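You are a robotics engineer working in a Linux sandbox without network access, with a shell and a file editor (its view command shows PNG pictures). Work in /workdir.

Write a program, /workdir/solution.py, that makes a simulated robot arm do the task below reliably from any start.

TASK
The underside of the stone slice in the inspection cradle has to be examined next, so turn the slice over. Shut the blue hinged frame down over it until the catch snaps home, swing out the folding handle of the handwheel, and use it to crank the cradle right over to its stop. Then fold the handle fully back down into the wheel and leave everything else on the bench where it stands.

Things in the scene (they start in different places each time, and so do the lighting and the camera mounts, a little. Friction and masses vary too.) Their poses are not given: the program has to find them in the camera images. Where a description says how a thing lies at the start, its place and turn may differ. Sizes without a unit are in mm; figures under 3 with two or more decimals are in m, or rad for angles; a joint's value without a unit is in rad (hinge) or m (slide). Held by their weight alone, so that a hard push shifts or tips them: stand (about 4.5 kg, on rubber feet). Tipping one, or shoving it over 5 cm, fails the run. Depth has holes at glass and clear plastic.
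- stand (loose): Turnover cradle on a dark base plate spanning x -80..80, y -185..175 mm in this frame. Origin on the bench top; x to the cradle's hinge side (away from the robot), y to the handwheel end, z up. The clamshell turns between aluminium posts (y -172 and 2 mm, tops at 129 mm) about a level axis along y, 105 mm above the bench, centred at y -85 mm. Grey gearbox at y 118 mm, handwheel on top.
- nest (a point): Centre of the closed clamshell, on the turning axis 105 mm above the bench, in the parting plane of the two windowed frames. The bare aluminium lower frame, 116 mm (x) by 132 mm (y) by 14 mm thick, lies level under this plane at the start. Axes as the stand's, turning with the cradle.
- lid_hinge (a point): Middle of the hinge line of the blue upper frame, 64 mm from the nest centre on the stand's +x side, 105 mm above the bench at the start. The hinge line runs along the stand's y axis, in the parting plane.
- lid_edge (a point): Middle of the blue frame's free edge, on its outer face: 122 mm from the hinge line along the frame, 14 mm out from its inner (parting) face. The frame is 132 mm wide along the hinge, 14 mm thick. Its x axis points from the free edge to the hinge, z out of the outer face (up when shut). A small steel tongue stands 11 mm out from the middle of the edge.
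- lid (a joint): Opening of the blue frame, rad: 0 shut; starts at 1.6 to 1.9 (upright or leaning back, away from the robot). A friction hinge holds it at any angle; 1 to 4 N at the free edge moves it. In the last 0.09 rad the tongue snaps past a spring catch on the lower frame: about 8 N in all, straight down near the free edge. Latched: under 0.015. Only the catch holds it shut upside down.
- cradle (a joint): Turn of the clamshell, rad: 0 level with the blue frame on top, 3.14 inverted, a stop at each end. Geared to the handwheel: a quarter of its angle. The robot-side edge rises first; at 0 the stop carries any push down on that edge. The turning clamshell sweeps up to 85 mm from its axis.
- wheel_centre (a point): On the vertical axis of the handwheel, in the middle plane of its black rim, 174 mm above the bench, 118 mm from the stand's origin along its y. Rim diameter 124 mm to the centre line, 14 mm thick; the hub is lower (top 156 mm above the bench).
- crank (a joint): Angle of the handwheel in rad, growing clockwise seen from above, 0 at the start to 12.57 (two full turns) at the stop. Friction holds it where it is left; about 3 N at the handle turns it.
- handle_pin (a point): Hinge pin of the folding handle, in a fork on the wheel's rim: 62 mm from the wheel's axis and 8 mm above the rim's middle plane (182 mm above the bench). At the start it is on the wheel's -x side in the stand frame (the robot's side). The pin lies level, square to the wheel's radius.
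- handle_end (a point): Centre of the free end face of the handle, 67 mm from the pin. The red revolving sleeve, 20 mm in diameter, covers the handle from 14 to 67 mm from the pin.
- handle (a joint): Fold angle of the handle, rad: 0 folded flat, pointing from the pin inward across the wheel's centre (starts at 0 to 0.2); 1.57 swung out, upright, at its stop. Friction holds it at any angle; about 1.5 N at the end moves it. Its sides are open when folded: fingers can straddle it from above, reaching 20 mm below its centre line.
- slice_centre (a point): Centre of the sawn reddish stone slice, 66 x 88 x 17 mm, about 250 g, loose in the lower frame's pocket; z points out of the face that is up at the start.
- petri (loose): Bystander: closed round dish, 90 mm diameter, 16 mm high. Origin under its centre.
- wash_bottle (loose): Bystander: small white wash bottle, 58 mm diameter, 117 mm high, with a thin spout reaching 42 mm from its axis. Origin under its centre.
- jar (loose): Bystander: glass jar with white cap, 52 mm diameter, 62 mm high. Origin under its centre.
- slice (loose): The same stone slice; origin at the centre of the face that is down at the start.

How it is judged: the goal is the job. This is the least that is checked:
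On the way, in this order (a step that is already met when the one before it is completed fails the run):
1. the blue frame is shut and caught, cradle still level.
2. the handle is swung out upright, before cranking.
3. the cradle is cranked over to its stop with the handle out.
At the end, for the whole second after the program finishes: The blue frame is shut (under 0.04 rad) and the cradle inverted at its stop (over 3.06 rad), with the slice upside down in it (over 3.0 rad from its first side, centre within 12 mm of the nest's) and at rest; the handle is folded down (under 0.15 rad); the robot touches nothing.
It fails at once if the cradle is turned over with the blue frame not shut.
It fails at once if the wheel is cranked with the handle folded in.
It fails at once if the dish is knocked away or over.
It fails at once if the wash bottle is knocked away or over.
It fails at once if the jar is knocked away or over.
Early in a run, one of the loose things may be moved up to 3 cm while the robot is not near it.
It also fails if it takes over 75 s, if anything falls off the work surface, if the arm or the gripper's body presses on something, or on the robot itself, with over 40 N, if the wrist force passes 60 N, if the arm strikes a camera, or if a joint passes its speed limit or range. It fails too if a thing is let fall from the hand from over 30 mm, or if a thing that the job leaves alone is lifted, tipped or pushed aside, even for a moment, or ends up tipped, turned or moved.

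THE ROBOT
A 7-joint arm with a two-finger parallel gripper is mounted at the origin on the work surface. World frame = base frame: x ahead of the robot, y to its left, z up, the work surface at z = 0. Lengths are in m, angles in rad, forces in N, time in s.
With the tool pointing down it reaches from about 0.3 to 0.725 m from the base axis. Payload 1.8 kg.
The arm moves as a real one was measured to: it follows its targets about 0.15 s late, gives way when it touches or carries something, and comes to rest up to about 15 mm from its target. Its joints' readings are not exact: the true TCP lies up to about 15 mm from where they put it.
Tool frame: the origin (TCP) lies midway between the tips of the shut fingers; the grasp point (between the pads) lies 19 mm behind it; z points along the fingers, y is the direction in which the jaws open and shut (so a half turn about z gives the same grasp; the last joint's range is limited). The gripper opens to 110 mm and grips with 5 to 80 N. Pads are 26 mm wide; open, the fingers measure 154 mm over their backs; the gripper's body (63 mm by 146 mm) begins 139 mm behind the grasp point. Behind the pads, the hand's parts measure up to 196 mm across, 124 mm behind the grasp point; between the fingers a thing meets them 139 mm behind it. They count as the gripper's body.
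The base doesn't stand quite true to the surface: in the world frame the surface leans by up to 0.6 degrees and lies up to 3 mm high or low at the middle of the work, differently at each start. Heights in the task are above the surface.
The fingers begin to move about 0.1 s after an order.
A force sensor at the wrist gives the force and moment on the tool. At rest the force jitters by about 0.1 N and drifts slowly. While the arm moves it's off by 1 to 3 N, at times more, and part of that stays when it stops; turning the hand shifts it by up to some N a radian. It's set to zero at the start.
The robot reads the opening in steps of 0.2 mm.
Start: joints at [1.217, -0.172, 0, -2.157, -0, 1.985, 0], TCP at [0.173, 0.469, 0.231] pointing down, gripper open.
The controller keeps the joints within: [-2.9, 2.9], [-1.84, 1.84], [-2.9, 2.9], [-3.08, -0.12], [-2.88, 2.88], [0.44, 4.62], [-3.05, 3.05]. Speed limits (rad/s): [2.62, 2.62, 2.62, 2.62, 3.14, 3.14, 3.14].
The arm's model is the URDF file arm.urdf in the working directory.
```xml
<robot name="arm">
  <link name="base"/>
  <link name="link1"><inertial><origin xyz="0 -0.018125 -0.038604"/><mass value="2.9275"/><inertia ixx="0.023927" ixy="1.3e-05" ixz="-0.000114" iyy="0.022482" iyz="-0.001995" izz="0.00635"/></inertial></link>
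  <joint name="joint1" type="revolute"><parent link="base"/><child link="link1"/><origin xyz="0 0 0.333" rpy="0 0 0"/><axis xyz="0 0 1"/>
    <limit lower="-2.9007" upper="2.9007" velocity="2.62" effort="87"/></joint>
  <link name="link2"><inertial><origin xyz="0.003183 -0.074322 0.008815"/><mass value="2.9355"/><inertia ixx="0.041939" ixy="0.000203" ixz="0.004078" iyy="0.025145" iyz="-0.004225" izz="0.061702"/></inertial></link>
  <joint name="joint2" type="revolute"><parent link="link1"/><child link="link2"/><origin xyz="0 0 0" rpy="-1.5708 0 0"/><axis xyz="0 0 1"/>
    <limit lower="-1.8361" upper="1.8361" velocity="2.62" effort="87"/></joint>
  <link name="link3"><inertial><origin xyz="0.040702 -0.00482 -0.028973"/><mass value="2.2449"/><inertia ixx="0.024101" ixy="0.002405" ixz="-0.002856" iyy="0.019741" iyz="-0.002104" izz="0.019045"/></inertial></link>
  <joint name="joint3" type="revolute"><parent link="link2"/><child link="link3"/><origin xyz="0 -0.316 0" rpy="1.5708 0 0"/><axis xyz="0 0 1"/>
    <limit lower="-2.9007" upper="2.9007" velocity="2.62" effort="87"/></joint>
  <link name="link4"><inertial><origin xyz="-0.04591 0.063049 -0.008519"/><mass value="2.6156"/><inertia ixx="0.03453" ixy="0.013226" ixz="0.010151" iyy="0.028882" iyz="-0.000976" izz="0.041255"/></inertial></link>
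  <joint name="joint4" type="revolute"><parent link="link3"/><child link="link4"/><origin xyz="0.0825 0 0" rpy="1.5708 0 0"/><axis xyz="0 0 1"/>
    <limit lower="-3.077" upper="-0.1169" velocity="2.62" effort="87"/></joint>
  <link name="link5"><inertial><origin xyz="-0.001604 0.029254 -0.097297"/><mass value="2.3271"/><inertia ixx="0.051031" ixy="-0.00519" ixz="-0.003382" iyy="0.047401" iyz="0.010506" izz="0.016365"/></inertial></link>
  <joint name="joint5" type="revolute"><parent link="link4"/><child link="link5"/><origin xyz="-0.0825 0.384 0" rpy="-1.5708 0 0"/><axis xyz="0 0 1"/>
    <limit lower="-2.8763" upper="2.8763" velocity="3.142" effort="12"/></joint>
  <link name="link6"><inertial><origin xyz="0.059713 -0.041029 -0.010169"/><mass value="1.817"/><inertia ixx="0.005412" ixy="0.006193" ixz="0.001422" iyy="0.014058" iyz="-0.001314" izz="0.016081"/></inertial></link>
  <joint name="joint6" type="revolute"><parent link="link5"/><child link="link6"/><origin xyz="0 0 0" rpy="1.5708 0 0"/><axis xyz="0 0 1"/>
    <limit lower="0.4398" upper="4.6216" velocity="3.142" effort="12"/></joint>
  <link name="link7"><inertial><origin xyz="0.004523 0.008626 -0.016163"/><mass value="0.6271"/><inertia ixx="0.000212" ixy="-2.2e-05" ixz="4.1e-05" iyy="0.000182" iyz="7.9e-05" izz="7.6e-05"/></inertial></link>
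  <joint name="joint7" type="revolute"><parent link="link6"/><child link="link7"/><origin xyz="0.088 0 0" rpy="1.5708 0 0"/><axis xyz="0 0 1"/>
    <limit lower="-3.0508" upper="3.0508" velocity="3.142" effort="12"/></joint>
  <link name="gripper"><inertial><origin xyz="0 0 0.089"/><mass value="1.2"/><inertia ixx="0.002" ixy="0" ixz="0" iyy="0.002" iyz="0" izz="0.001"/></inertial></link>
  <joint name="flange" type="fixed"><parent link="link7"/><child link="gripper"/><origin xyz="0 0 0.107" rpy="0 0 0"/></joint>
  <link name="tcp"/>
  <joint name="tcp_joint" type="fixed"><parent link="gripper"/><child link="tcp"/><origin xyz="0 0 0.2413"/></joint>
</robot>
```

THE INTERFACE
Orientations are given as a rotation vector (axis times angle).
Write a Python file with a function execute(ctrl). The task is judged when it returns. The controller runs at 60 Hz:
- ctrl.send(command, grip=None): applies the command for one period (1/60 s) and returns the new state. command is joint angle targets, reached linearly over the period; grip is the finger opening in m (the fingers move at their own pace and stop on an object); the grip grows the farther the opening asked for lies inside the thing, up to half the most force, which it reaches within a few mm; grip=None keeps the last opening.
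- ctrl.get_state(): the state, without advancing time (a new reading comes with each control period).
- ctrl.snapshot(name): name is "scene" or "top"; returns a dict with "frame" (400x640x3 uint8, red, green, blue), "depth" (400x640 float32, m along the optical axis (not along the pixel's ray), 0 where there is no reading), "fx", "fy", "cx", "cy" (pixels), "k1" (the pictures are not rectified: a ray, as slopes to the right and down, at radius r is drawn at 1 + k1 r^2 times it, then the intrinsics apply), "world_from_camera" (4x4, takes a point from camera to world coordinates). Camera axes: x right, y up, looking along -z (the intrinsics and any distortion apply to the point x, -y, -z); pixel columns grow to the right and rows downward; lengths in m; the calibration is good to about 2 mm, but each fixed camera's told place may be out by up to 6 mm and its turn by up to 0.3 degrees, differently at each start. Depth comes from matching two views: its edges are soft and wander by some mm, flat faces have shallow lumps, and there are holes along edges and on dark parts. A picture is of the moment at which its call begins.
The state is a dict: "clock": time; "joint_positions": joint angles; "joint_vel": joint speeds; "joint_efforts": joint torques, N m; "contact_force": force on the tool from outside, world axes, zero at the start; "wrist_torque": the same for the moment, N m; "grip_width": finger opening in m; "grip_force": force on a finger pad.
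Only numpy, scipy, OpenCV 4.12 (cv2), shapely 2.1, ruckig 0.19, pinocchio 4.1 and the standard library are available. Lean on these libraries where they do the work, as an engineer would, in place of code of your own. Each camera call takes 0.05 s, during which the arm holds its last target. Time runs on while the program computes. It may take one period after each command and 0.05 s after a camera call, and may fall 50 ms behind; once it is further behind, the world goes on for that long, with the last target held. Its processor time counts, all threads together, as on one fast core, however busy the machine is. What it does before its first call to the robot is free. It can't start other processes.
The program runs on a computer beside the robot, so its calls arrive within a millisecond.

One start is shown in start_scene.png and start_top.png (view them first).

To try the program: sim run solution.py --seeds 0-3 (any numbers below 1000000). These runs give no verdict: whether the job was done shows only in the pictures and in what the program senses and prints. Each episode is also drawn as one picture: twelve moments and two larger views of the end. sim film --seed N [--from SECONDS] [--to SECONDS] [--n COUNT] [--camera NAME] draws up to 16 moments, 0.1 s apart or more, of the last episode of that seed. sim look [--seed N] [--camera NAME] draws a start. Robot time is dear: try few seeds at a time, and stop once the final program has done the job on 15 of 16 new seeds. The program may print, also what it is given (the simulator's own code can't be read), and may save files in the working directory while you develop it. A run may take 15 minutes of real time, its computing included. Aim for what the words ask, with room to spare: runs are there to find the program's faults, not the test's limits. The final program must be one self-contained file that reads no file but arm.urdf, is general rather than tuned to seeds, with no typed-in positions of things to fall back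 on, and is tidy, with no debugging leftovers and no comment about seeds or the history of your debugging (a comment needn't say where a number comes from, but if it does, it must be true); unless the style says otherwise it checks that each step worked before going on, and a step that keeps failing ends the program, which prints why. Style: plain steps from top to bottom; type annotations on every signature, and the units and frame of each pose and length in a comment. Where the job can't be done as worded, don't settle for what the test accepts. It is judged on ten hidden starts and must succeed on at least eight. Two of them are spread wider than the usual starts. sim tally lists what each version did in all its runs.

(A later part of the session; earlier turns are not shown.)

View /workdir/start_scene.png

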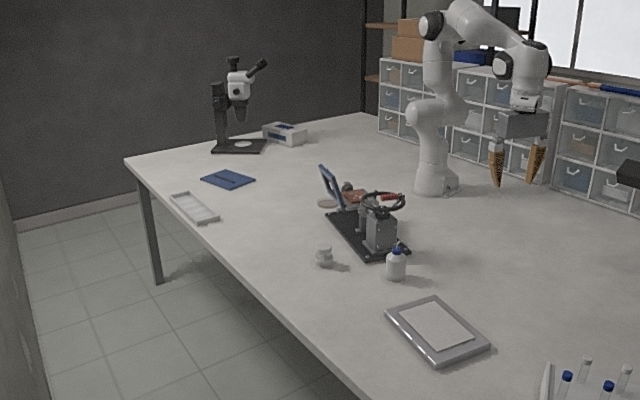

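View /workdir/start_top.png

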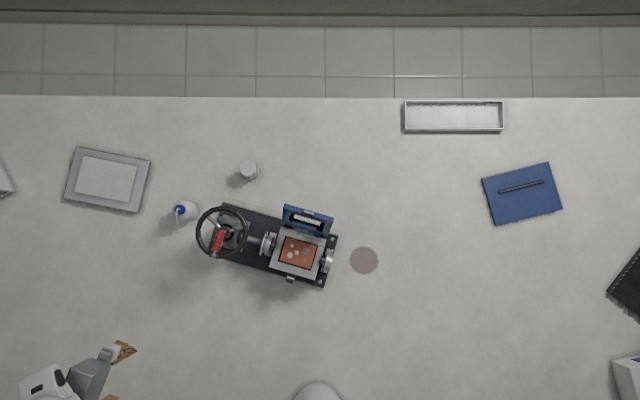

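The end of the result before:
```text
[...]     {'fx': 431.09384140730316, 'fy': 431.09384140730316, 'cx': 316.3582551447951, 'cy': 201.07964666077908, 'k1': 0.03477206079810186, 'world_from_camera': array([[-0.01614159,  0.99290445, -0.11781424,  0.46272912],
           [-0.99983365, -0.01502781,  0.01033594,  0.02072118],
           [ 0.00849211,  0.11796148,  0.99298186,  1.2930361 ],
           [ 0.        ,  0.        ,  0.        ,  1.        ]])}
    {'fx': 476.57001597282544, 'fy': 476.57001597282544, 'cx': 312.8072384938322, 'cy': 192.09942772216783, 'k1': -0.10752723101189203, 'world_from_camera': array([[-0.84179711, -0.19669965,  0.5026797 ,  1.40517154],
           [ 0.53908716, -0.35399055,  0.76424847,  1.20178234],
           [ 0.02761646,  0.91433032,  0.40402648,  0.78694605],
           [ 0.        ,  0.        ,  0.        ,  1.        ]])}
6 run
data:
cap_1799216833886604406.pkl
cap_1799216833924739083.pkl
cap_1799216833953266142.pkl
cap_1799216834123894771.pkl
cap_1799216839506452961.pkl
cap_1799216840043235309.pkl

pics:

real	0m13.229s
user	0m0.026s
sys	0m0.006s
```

```bash
cd /workdir; cat > util.py <<'E'
import numpy as np, cv2, pickle, glob
def cloud(s,depth=None):
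    d=s['depth'] if depth is None else depth
    v,u=np.mgrid[0:400,0:640]
    xd=(u-s['cx'])/s['fx']; yd=(v-s['cy'])/s['fy']
    x,y=xd.copy(),yd.copy()
    for _ in range(8):
        f=1+s['k1']*(x*x+y*y); x=xd/f; y=yd/f
    P=np.stack([x*d,-y*d,-d],-1); T=s['world_from_camera']
    return P@T[:3,:3].T+T[:3,3]
def caps(): return [pickle.load(open(f,'rb')) for f in sorted(glob.glob('data/cap_*'))]
E
cat > v.py <<'E'
from util import *
rows=[]
for d in caps():
    s=d['top'][0]; P=cloud(s)
    h=cv2.applyColorMap(np.clip(P[...,2]/0.25*255+10,0,255).astype(np.uint8),cv2.COLORMAP_TURBO); h[s['depth']==0]=0
    s2=d['scene'][0]
    rows.append(np.hstack([s['frame'][150:330,170:450,::-1],h[150:330,170:450],s2['frame'][130:310,240:520,::-1]]))
    print(s['world_from_camera'][:3,3], np.abs(d['top'][1]['depth']-s['depth'])[200:300,420:500].mean(), P[230:330,420:500,2].std(),P[230:330,420:500,2].mean())
cv2.imwrite('z.png',cv2.resize(np.vstack(rows[:3]),None,fx=2.2,fy=2.2,interpolation=cv2.INTER_CUBIC))
cv2.imwrite('z2.png',cv2.resize(np.vstack(rows[3:]),None,fx=2.2,fy=2.2,interpolation=cv2.INTER_CUBIC))
E
python v.py
```

View /workdir/z.png

View /workdir/z2.png

```text
[0.46333263 0.02070675 1.30381147] 0.01318283 0.08254953401905787 0.0023327680352713087
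[0.47026459 0.00227107 1.28431849] 0.015970021 0.08428747379155 0.013751077571917512
[0.46166547 0.02787476 1.30731403] 0.013066029 0.24867650484705706 0.04539491554271443
[0.46402183 0.01638651 1.30530044] 0.02179919 0.09102292865594946 0.005846529236683324
[0.46272912 0.02072118 1.2930361 ] 0.0125969825 0.07719980702952163 -0.008235073889146162
[0.46128111 0.00919761 1.3099917 ] 0.014499047 0.0777885843528132 -0.0008262707139895896
```

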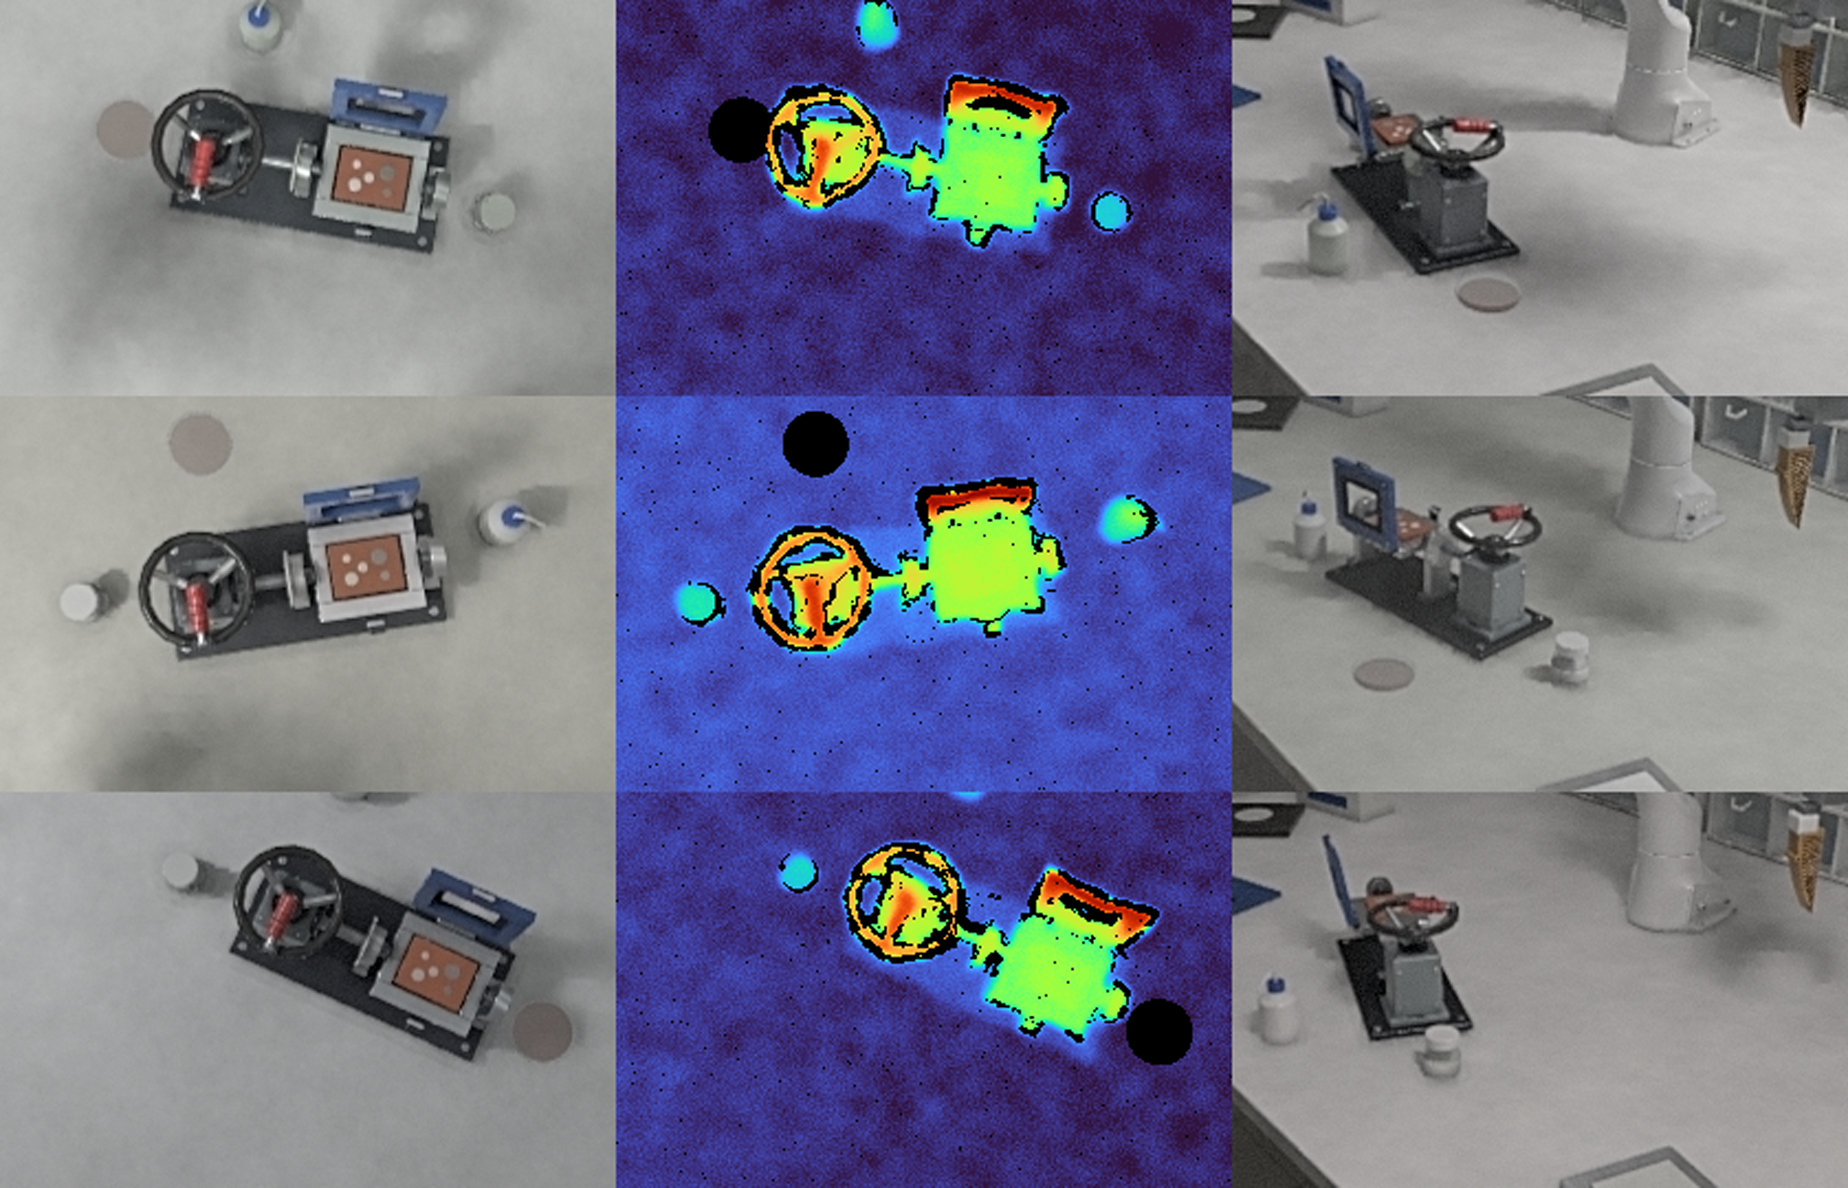

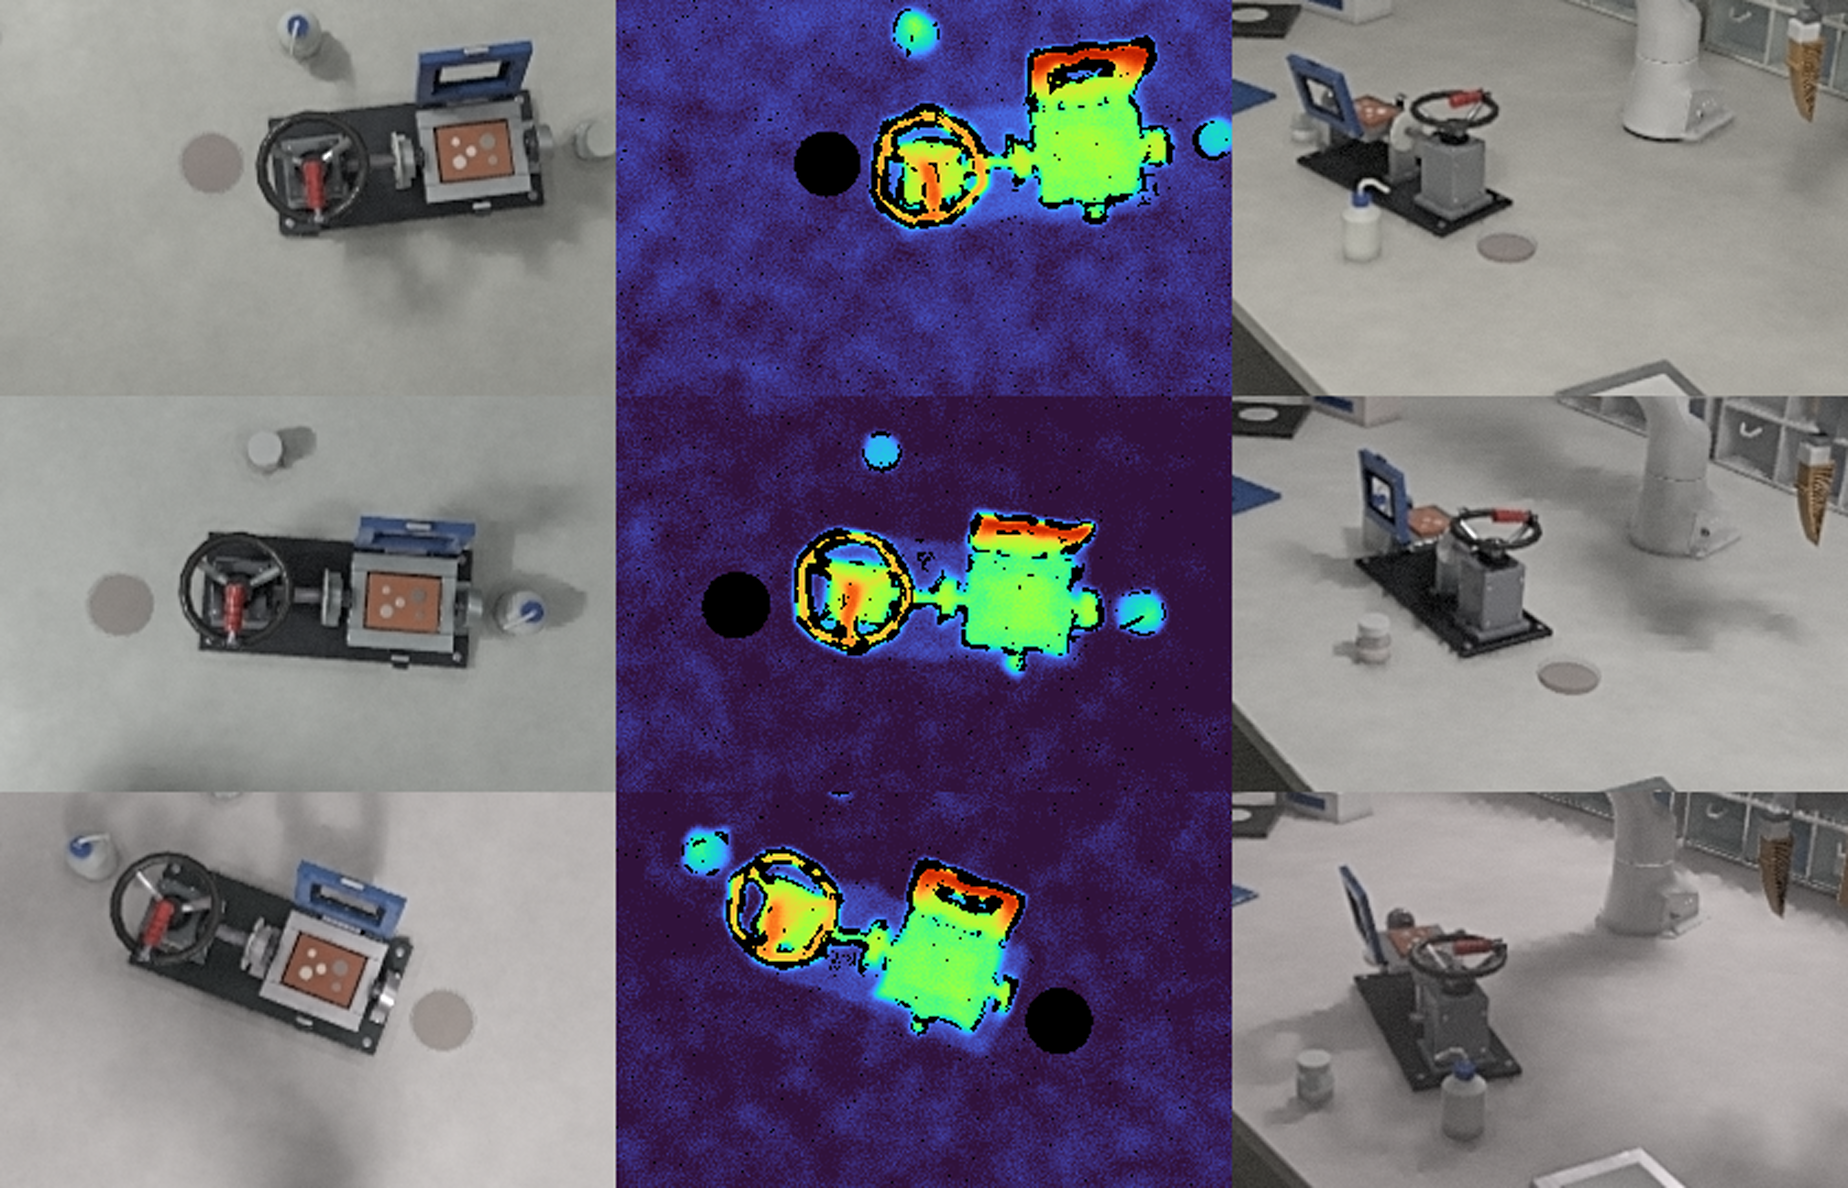

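```bash
cd /workdir; cat > exp1.py <<'E'
import numpy as np, pickle, pinocchio as pin
from scipy.spatial.transform import Rotation as Ro
m=pin.buildModelFromUrdf('arm.urdf'); D=m.createData(); F=m.getFrameId('tcp')
def fk(q):
    pin.framesForwardKinematics(m,D,q); T=D.oMf[F]; return T.translation.copy(),T.rotation.copy()
def ik(p,R,q,n=30):
    q=q.copy()
    for _ in range(n):
        a,B=fk(q); e=np.r_[p-a,pin.log3(R@B.T)]
        if np.abs(e).max()<1e-6: break
        J=pin.computeFrameJacobian(m,D,q,F,pin.LOCAL_WORLD_ALIGNED)
        dq=J.T@np.linalg.solve(J@J.T+1e-4*np.eye(6),e); q+=dq*min(1,.3/np.abs(dq).max())
    return q
def execute(ctrl):
    L=[];S={}; s=ctrl.get_state(); q=s['joint_positions'].copy(); tag=['']
    def send(qq,g=None):
        nonlocal q,s
        q=qq; s=ctrl.send(q,g); L.append(dict(s,cmd=q.copy(),tag=tag[0]))
    def jm(q1,T,g=None):
        q0=q.copy()
        for t in np.linspace(0,1,int(T*60)): send(q0+(q1-q0)*(10*t**3-15*t**4+6*t**5),g)
    def hold(T,g=None):
        for _ in range(int(T*60)): send(q,g)
    print(fk(q))
    R=np.diag([1.,-1,-1]); c=np.array([.42,.36,.3])
    tag[0]='go'; jm(ik(c,R,q),1.5,0.); tag[0]='hold'; hold(.7)
    tag[0]='circ'
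    for t in np.arange(0,6,1/60):
        a=1.1*(t-.3*(1-np.exp(-t/.3))); send(ik(c+.062*np.array([np.cos(a)-1,np.sin(a),0]),R,q))
    tag[0]='hold2'; hold(.5)
    tag[0]='go2'; p=np.array([.36,.40,.04]); jm(ik(p,R,q),1.5); hold(.3); f0=s['contact_force']
    tag[0]='touch'
    while s['contact_force'][2]-f0[2]<18 and p[2]>-.04:
        p[2]-=.025/60; send(ik(p,R,q))
    hold(.3); tag[0]='up'; p[2]=.3; jm(ik(p,R,q),1.2)
    tag[0]='show'
    qs=np.array([0,-.55,0,-1.75,0,2.77,0]); print(fk(qs))
    jm(qs,2); hold(.4); S['a']=(ctrl.snapshot('top'),s)
    hold(.8,.06); S['b']=(ctrl.snapshot('top'),s)
    qs=qs.copy(); qs[6]=1.57; jm(qs,1.3,0.); hold(.4); S['c']=(ctrl.snapshot('top'),s)
    pickle.dump((L,S),open('data/exp1.pkl','wb'))
E
python -c "
from exp1 import *
print(fk(np.array([0,-.55,0,-1.75,0,2.77,0])))"; sim run exp1.py --seeds 0
```

```text
(array([5.81542569e-01, 4.23785628e-06, 9.49280659e-01]), array([[ 7.96326723e-04,  7.51307873e-06,  9.99999683e-01],
       [-2.58673113e-06, -1.00000000e+00,  7.51514100e-06],
       [ 9.99999683e-01, -2.59271482e-06, -7.96326703e-04]]))
seed 0: ran (20.25 s)
  peaks (forces smoothed over 0.04 s; joint_speed as a share of its limit): {'wrist_N': 21.38, 'joint_speed': 0.68}
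  printed:
    (array([0.17322657, 0.46904159, 0.22950693]), array([[ 3.46464901e-01,  9.38062393e-01, -1.01000018e-03],
           [ 9.38058447e-01, -3.46466373e-01, -2.72064277e-03],
           [-2.90206376e-03, -4.83197188e-06, -9.99995789e-01]]))
    (array([5.81542569e-01, 4.23785628e-06, 9.49280659e-01]), array([[ 7.96326723e-04,  7.51307873e-06,  9.99999683e-01],
           [-2.58673113e-06, -1.00000000e+00,  7.51514100e-06],
           [ 9.99999683e-01, -2.59271482e-06, -7.96326703e-04]]))
seed 0 drawn, picture: /workdir/pics/film_7_0.png
1 run
```

```bash
cd /workdir; cat >> util.py <<'E'
def plot(panels,t,fn='z.png',W=1500,H=190,marks=()):
    cols=[(0,0,255),(0,160,0),(255,0,0),(0,160,200),(200,0,200),(150,150,0),(0,0,0)]
    out=[]
    for name,Y in panels:
        Y=np.asarray(Y,float).reshape(len(t),-1); im=np.full((H,W,3),255,np.uint8)
        lo,hi=np.nanmin(Y),np.nanmax(Y)+1e-9
        X=60+(t-t[0])/(t[-1]-t[0])*(W-70); f=lambda y:(H-10-(y-lo)/(hi-lo)*(H-25))
        for g in np.linspace(lo,hi,5):
            cv2.line(im,(60,int(f(g))),(W,int(f(g))),(225,225,225)); cv2.putText(im,'%.3g'%g,(0,int(f(g))+4),0,.4,(0,0,0))
        if lo<0<hi: cv2.line(im,(60,int(f(0))),(W,int(f(0))),(150,150,150))
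        for k in range(int(np.ceil(t[0])),int(t[-1])+1):
            x=int(np.interp(k,t,X)); cv2.line(im,(x,0),(x,H),(235,235,235)); cv2.putText(im,str(k),(x,H-1),0,.33,(0,0,0))
        for j in range(Y.shape[1]): cv2.polylines(im,[np.c_[X,f(Y[:,j])].astype(np.int32)],False,cols[j%7],1,cv2.LINE_AA)
        cv2.putText(im,name,(70,12),0,.45,(0,0,0)); out.append(im)
    cv2.imwrite(fn,np.vstack(out))
E
cat > v.py <<'E'
from util import *
from exp1 import fk,pin
L,S=pickle.load(open('data/exp1.pkl','rb'))
L=[l for l in L if l['tag']!='show']
g=lambda k:np.array([l[k] for l in L]); t=g('clock')
P=np.array([fk(q)[0] for q in g('joint_positions')]);C=np.array([fk(q)[0] for q in g('cmd')])
Cd=np.array([np.interp(t-.15,t,C[:,i]) for i in range(3)]).T
Qd=np.array([np.interp(t-.15,t,g('cmd')[:,i]) for i in range(7)]).T
plot([('P',P),('P-Cd mm',np.clip((P-Cd)*1e3,-20,20)),('q-qd mrad',np.clip(g('joint_positions')-Qd,-.03,.03)*1e3),('F',np.clip(g('contact_force'),-6,8)),('M',g('wrist_torque')),('w',g('grip_width'))],t)
for l,p,c in zip(L,P,C):
    if l['tag']=='touch' and p[2]<.012: print(round(l['clock'],2),(p*1e3).round(1),(c*1e3).round(1),l['contact_force'].round(1))
cv2.imwrite('z2.png',cv2.resize(np.hstack([S[k][0]['frame'][100:400,200:480,::-1] for k in 'abc']),None,fx=2.2,fy=2.2,interpolation=cv2.INTER_CUBIC))
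E
python v.py | awk 'NR%3==0'
```

View /workdir/z.png

View /workdir/z2.png

View /workdir/pics/film_7_0.png

```text
11.87 [359.8 394.2  12. ] [360.  400.    5.8] [-0.5 -3.2  7.7]
11.92 [359.8 394.2  12. ] [360.  400.    4.6] [ 0.1 -3.   7.8]
11.97 [359.7 394.2  11.9] [360.  400.    3.3] [ 0.3 -2.8  8. ]
12.02 [359.7 394.1  11.9] [360.  400.    2.1] [ 0.5 -2.8  8.5]
12.07 [359.7 394.1  11.8] [360.  400.    0.8] [ 0.6 -3.2  9.8]
12.12 [359.7 394.1  11.7] [360.  400.   -0.4] [ 0.4 -3.4 11.4]
12.17 [359.6 394.1  11.6] [360.  400.   -1.7] [ 0.3 -3.7 12.5]
12.22 [359.6 394.1  11.5] [360.  400.   -2.9] [ 0.2 -3.8 13.7]
12.27 [359.6 394.1  11.5] [360.  400.   -4.2] [ 0.1 -4.2 15. ]
12.32 [359.6 394.2  11.4] [360.  400.   -5.4] [ 0.1 -4.4 16.2]
12.37 [359.6 394.2  11.3] [360.  400.   -6.7] [ 0.1 -4.6 17.5]
12.42 [359.6 394.2  11.3] [360.  400.   -7.5] [-0.2 -4.9 18.7]
12.47 [359.5 394.2  11.2] [360.  400.   -7.5] [-0.2 -5.1 20.1]
12.52 [359.5 394.2  11.1] [360.  400.   -7.5] [-0.1 -5.4 20.7]
12.57 [359.5 394.2  11.1] [360.  400.   -7.5] [-0.2 -5.4 20.8]
12.62 [359.5 394.2  11.1] [360.  400.   -7.5] [-0.1 -5.5 20.9]
12.67 [359.5 394.2  11.1] [360.  400.   -7.5] [-0.3 -5.5 20.9]
```

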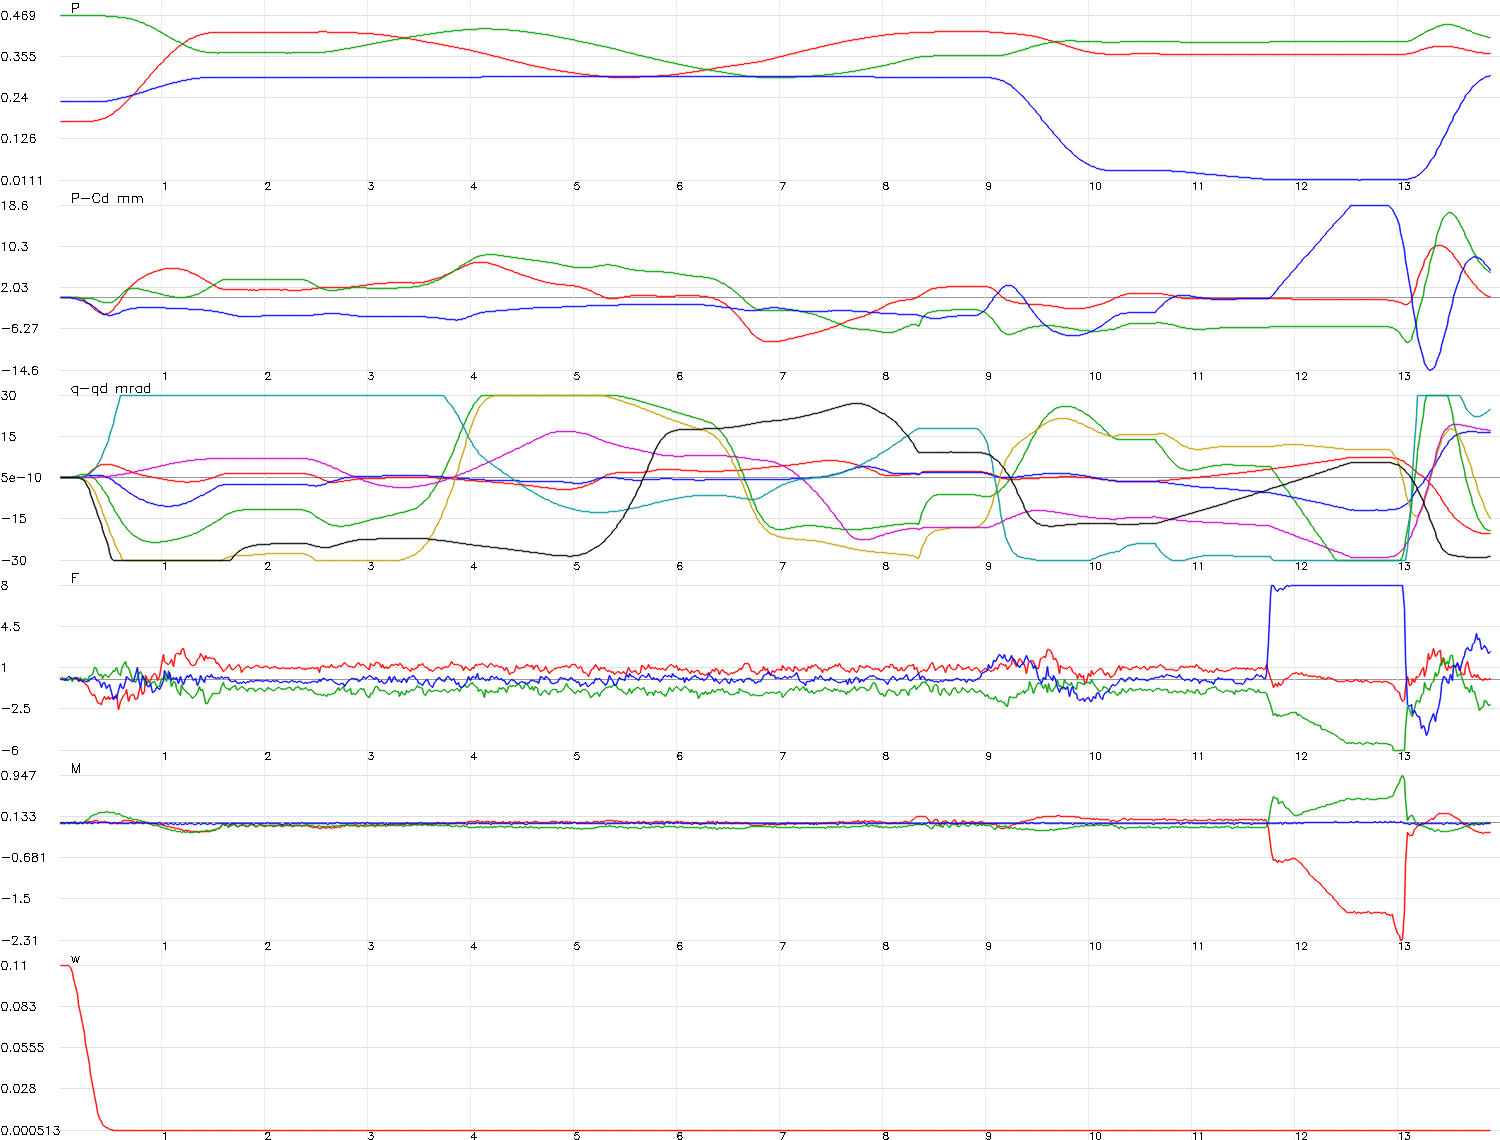

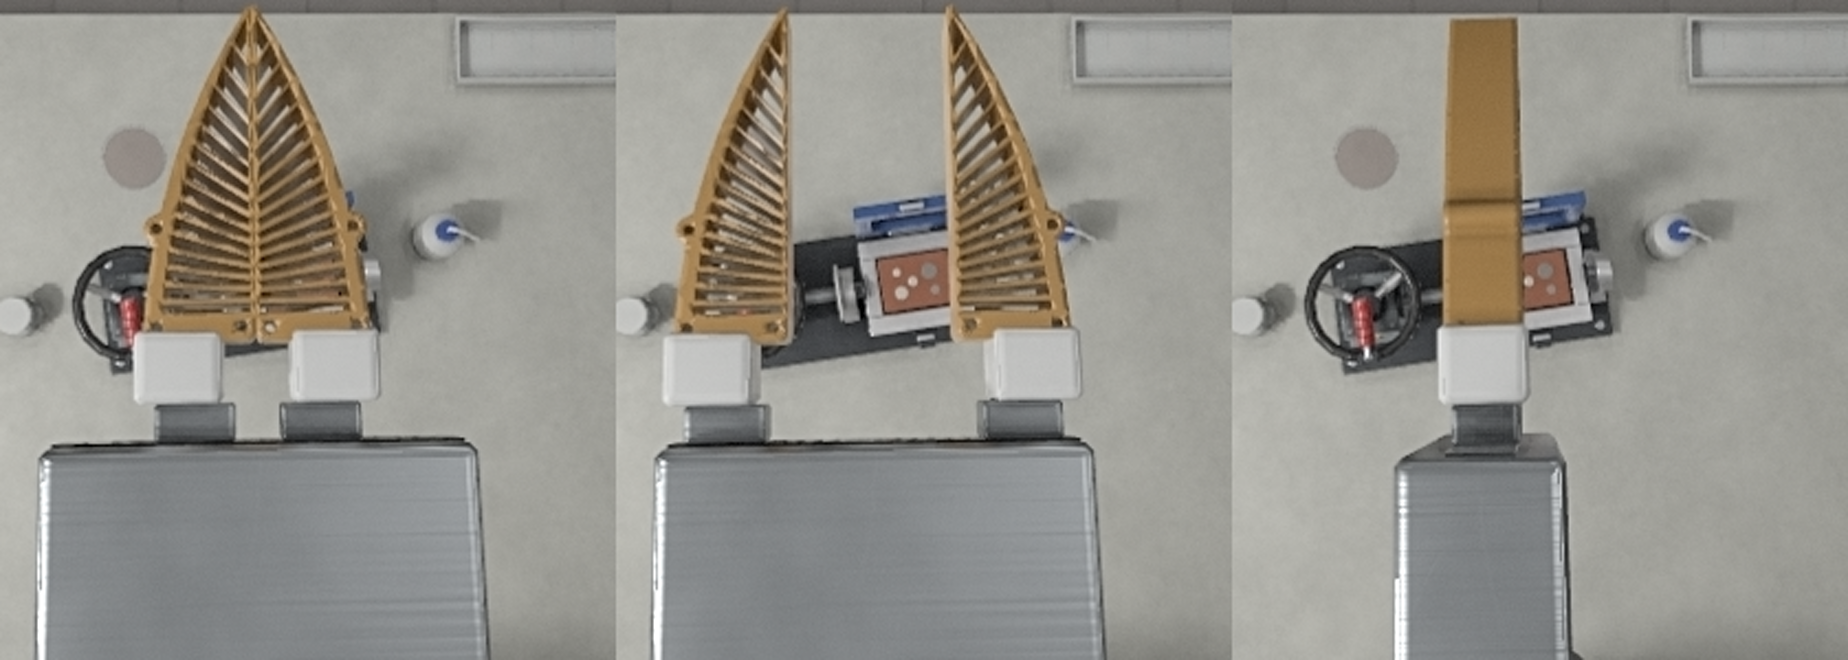

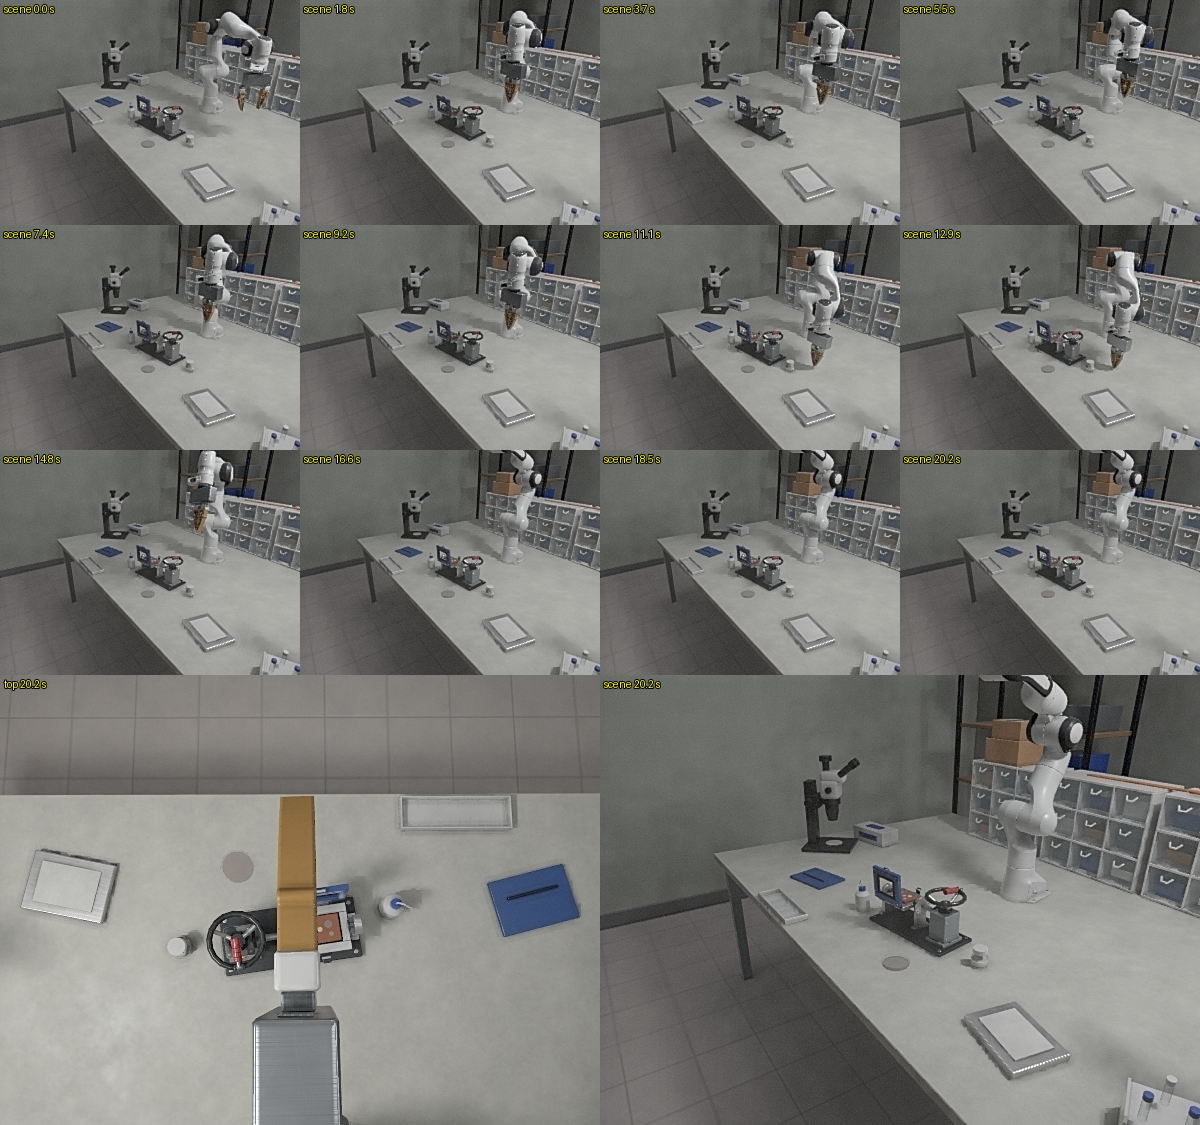

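```bash
cd /workdir; cat > v.py <<'E'
from util import *
ims=[]
for d in caps():
    s=d['top'][0]; P=cloud(s)
    f=cv2.GaussianBlur(s['frame'].astype(np.float32),(0,0),.7); r,g,b=f[...,0],f[...,1],f[...,2]
    red=(r-g)/(r+g+b+10); blue=(b-r)/(r+g+b+10)
    n,lab,st,c=cv2.connectedComponentsWithStats((red>.10).astype(np.uint8))
    print()
    for i in range(1,n):
        if st[i,4]>20:
            m=lab==i; k=m&(s['depth']>0); print(st[i],np.median(f[m],0).round(),np.median(red[m]).round(2),np.median(P[k],0).round(3))
    ims.append(np.hstack([np.clip(red[150:330,170:450]*600+30,0,255),np.clip(blue[150:330,170:450]*600+30,0,255)]).astype(np.uint8))
cv2.imwrite('z.png',cv2.resize(np.hstack([np.vstack(ims[:3]),np.vstack(ims[3:])]),None,fx=1.6,fy=1.6))
E
python v.py
```

View /workdir/z.png

```text

[256 212  13  24 228] [134.  75.  75.] 0.21 [0.553 0.162 0.176]
[322 218  33  26 528] [137.  97.  81.] 0.12 [ 0.529 -0.039  0.109]

[320 214  34  28 604] [134.  94.  78.] 0.12 [ 0.54  -0.049  0.121]
[253 235  13  23 203] [132.  77.  76.] 0.17 [0.495 0.149 0.194]

[292 194  14  23 193] [100.  57.  57.] 0.16 [0.601 0.055 0.183]
[350 217  37  32 674] [120.  81.  67.] 0.13 [ 0.531 -0.138  0.11 ]

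[368 205  34  27 569] [132.  93.  76.] 0.12 [ 0.549 -0.158  0.111]
[307 222  12  24 225] [113.  63.  63.] 0.2 [0.503 0.039 0.175]

[336 231  34  26 624] [134.  93.  76.] 0.12 [ 0.486 -0.09   0.104]
[271 235  12  23 205] [113.  61.  62.] 0.17 [0.485 0.114 0.173]

[234 198  16  23 215] [108.  58.  59.] 0.21 [0.589 0.221 0.17 ]
[299 215  37  32 649] [128.  87.  73.] 0.13 [0.533 0.023 0.102]
```

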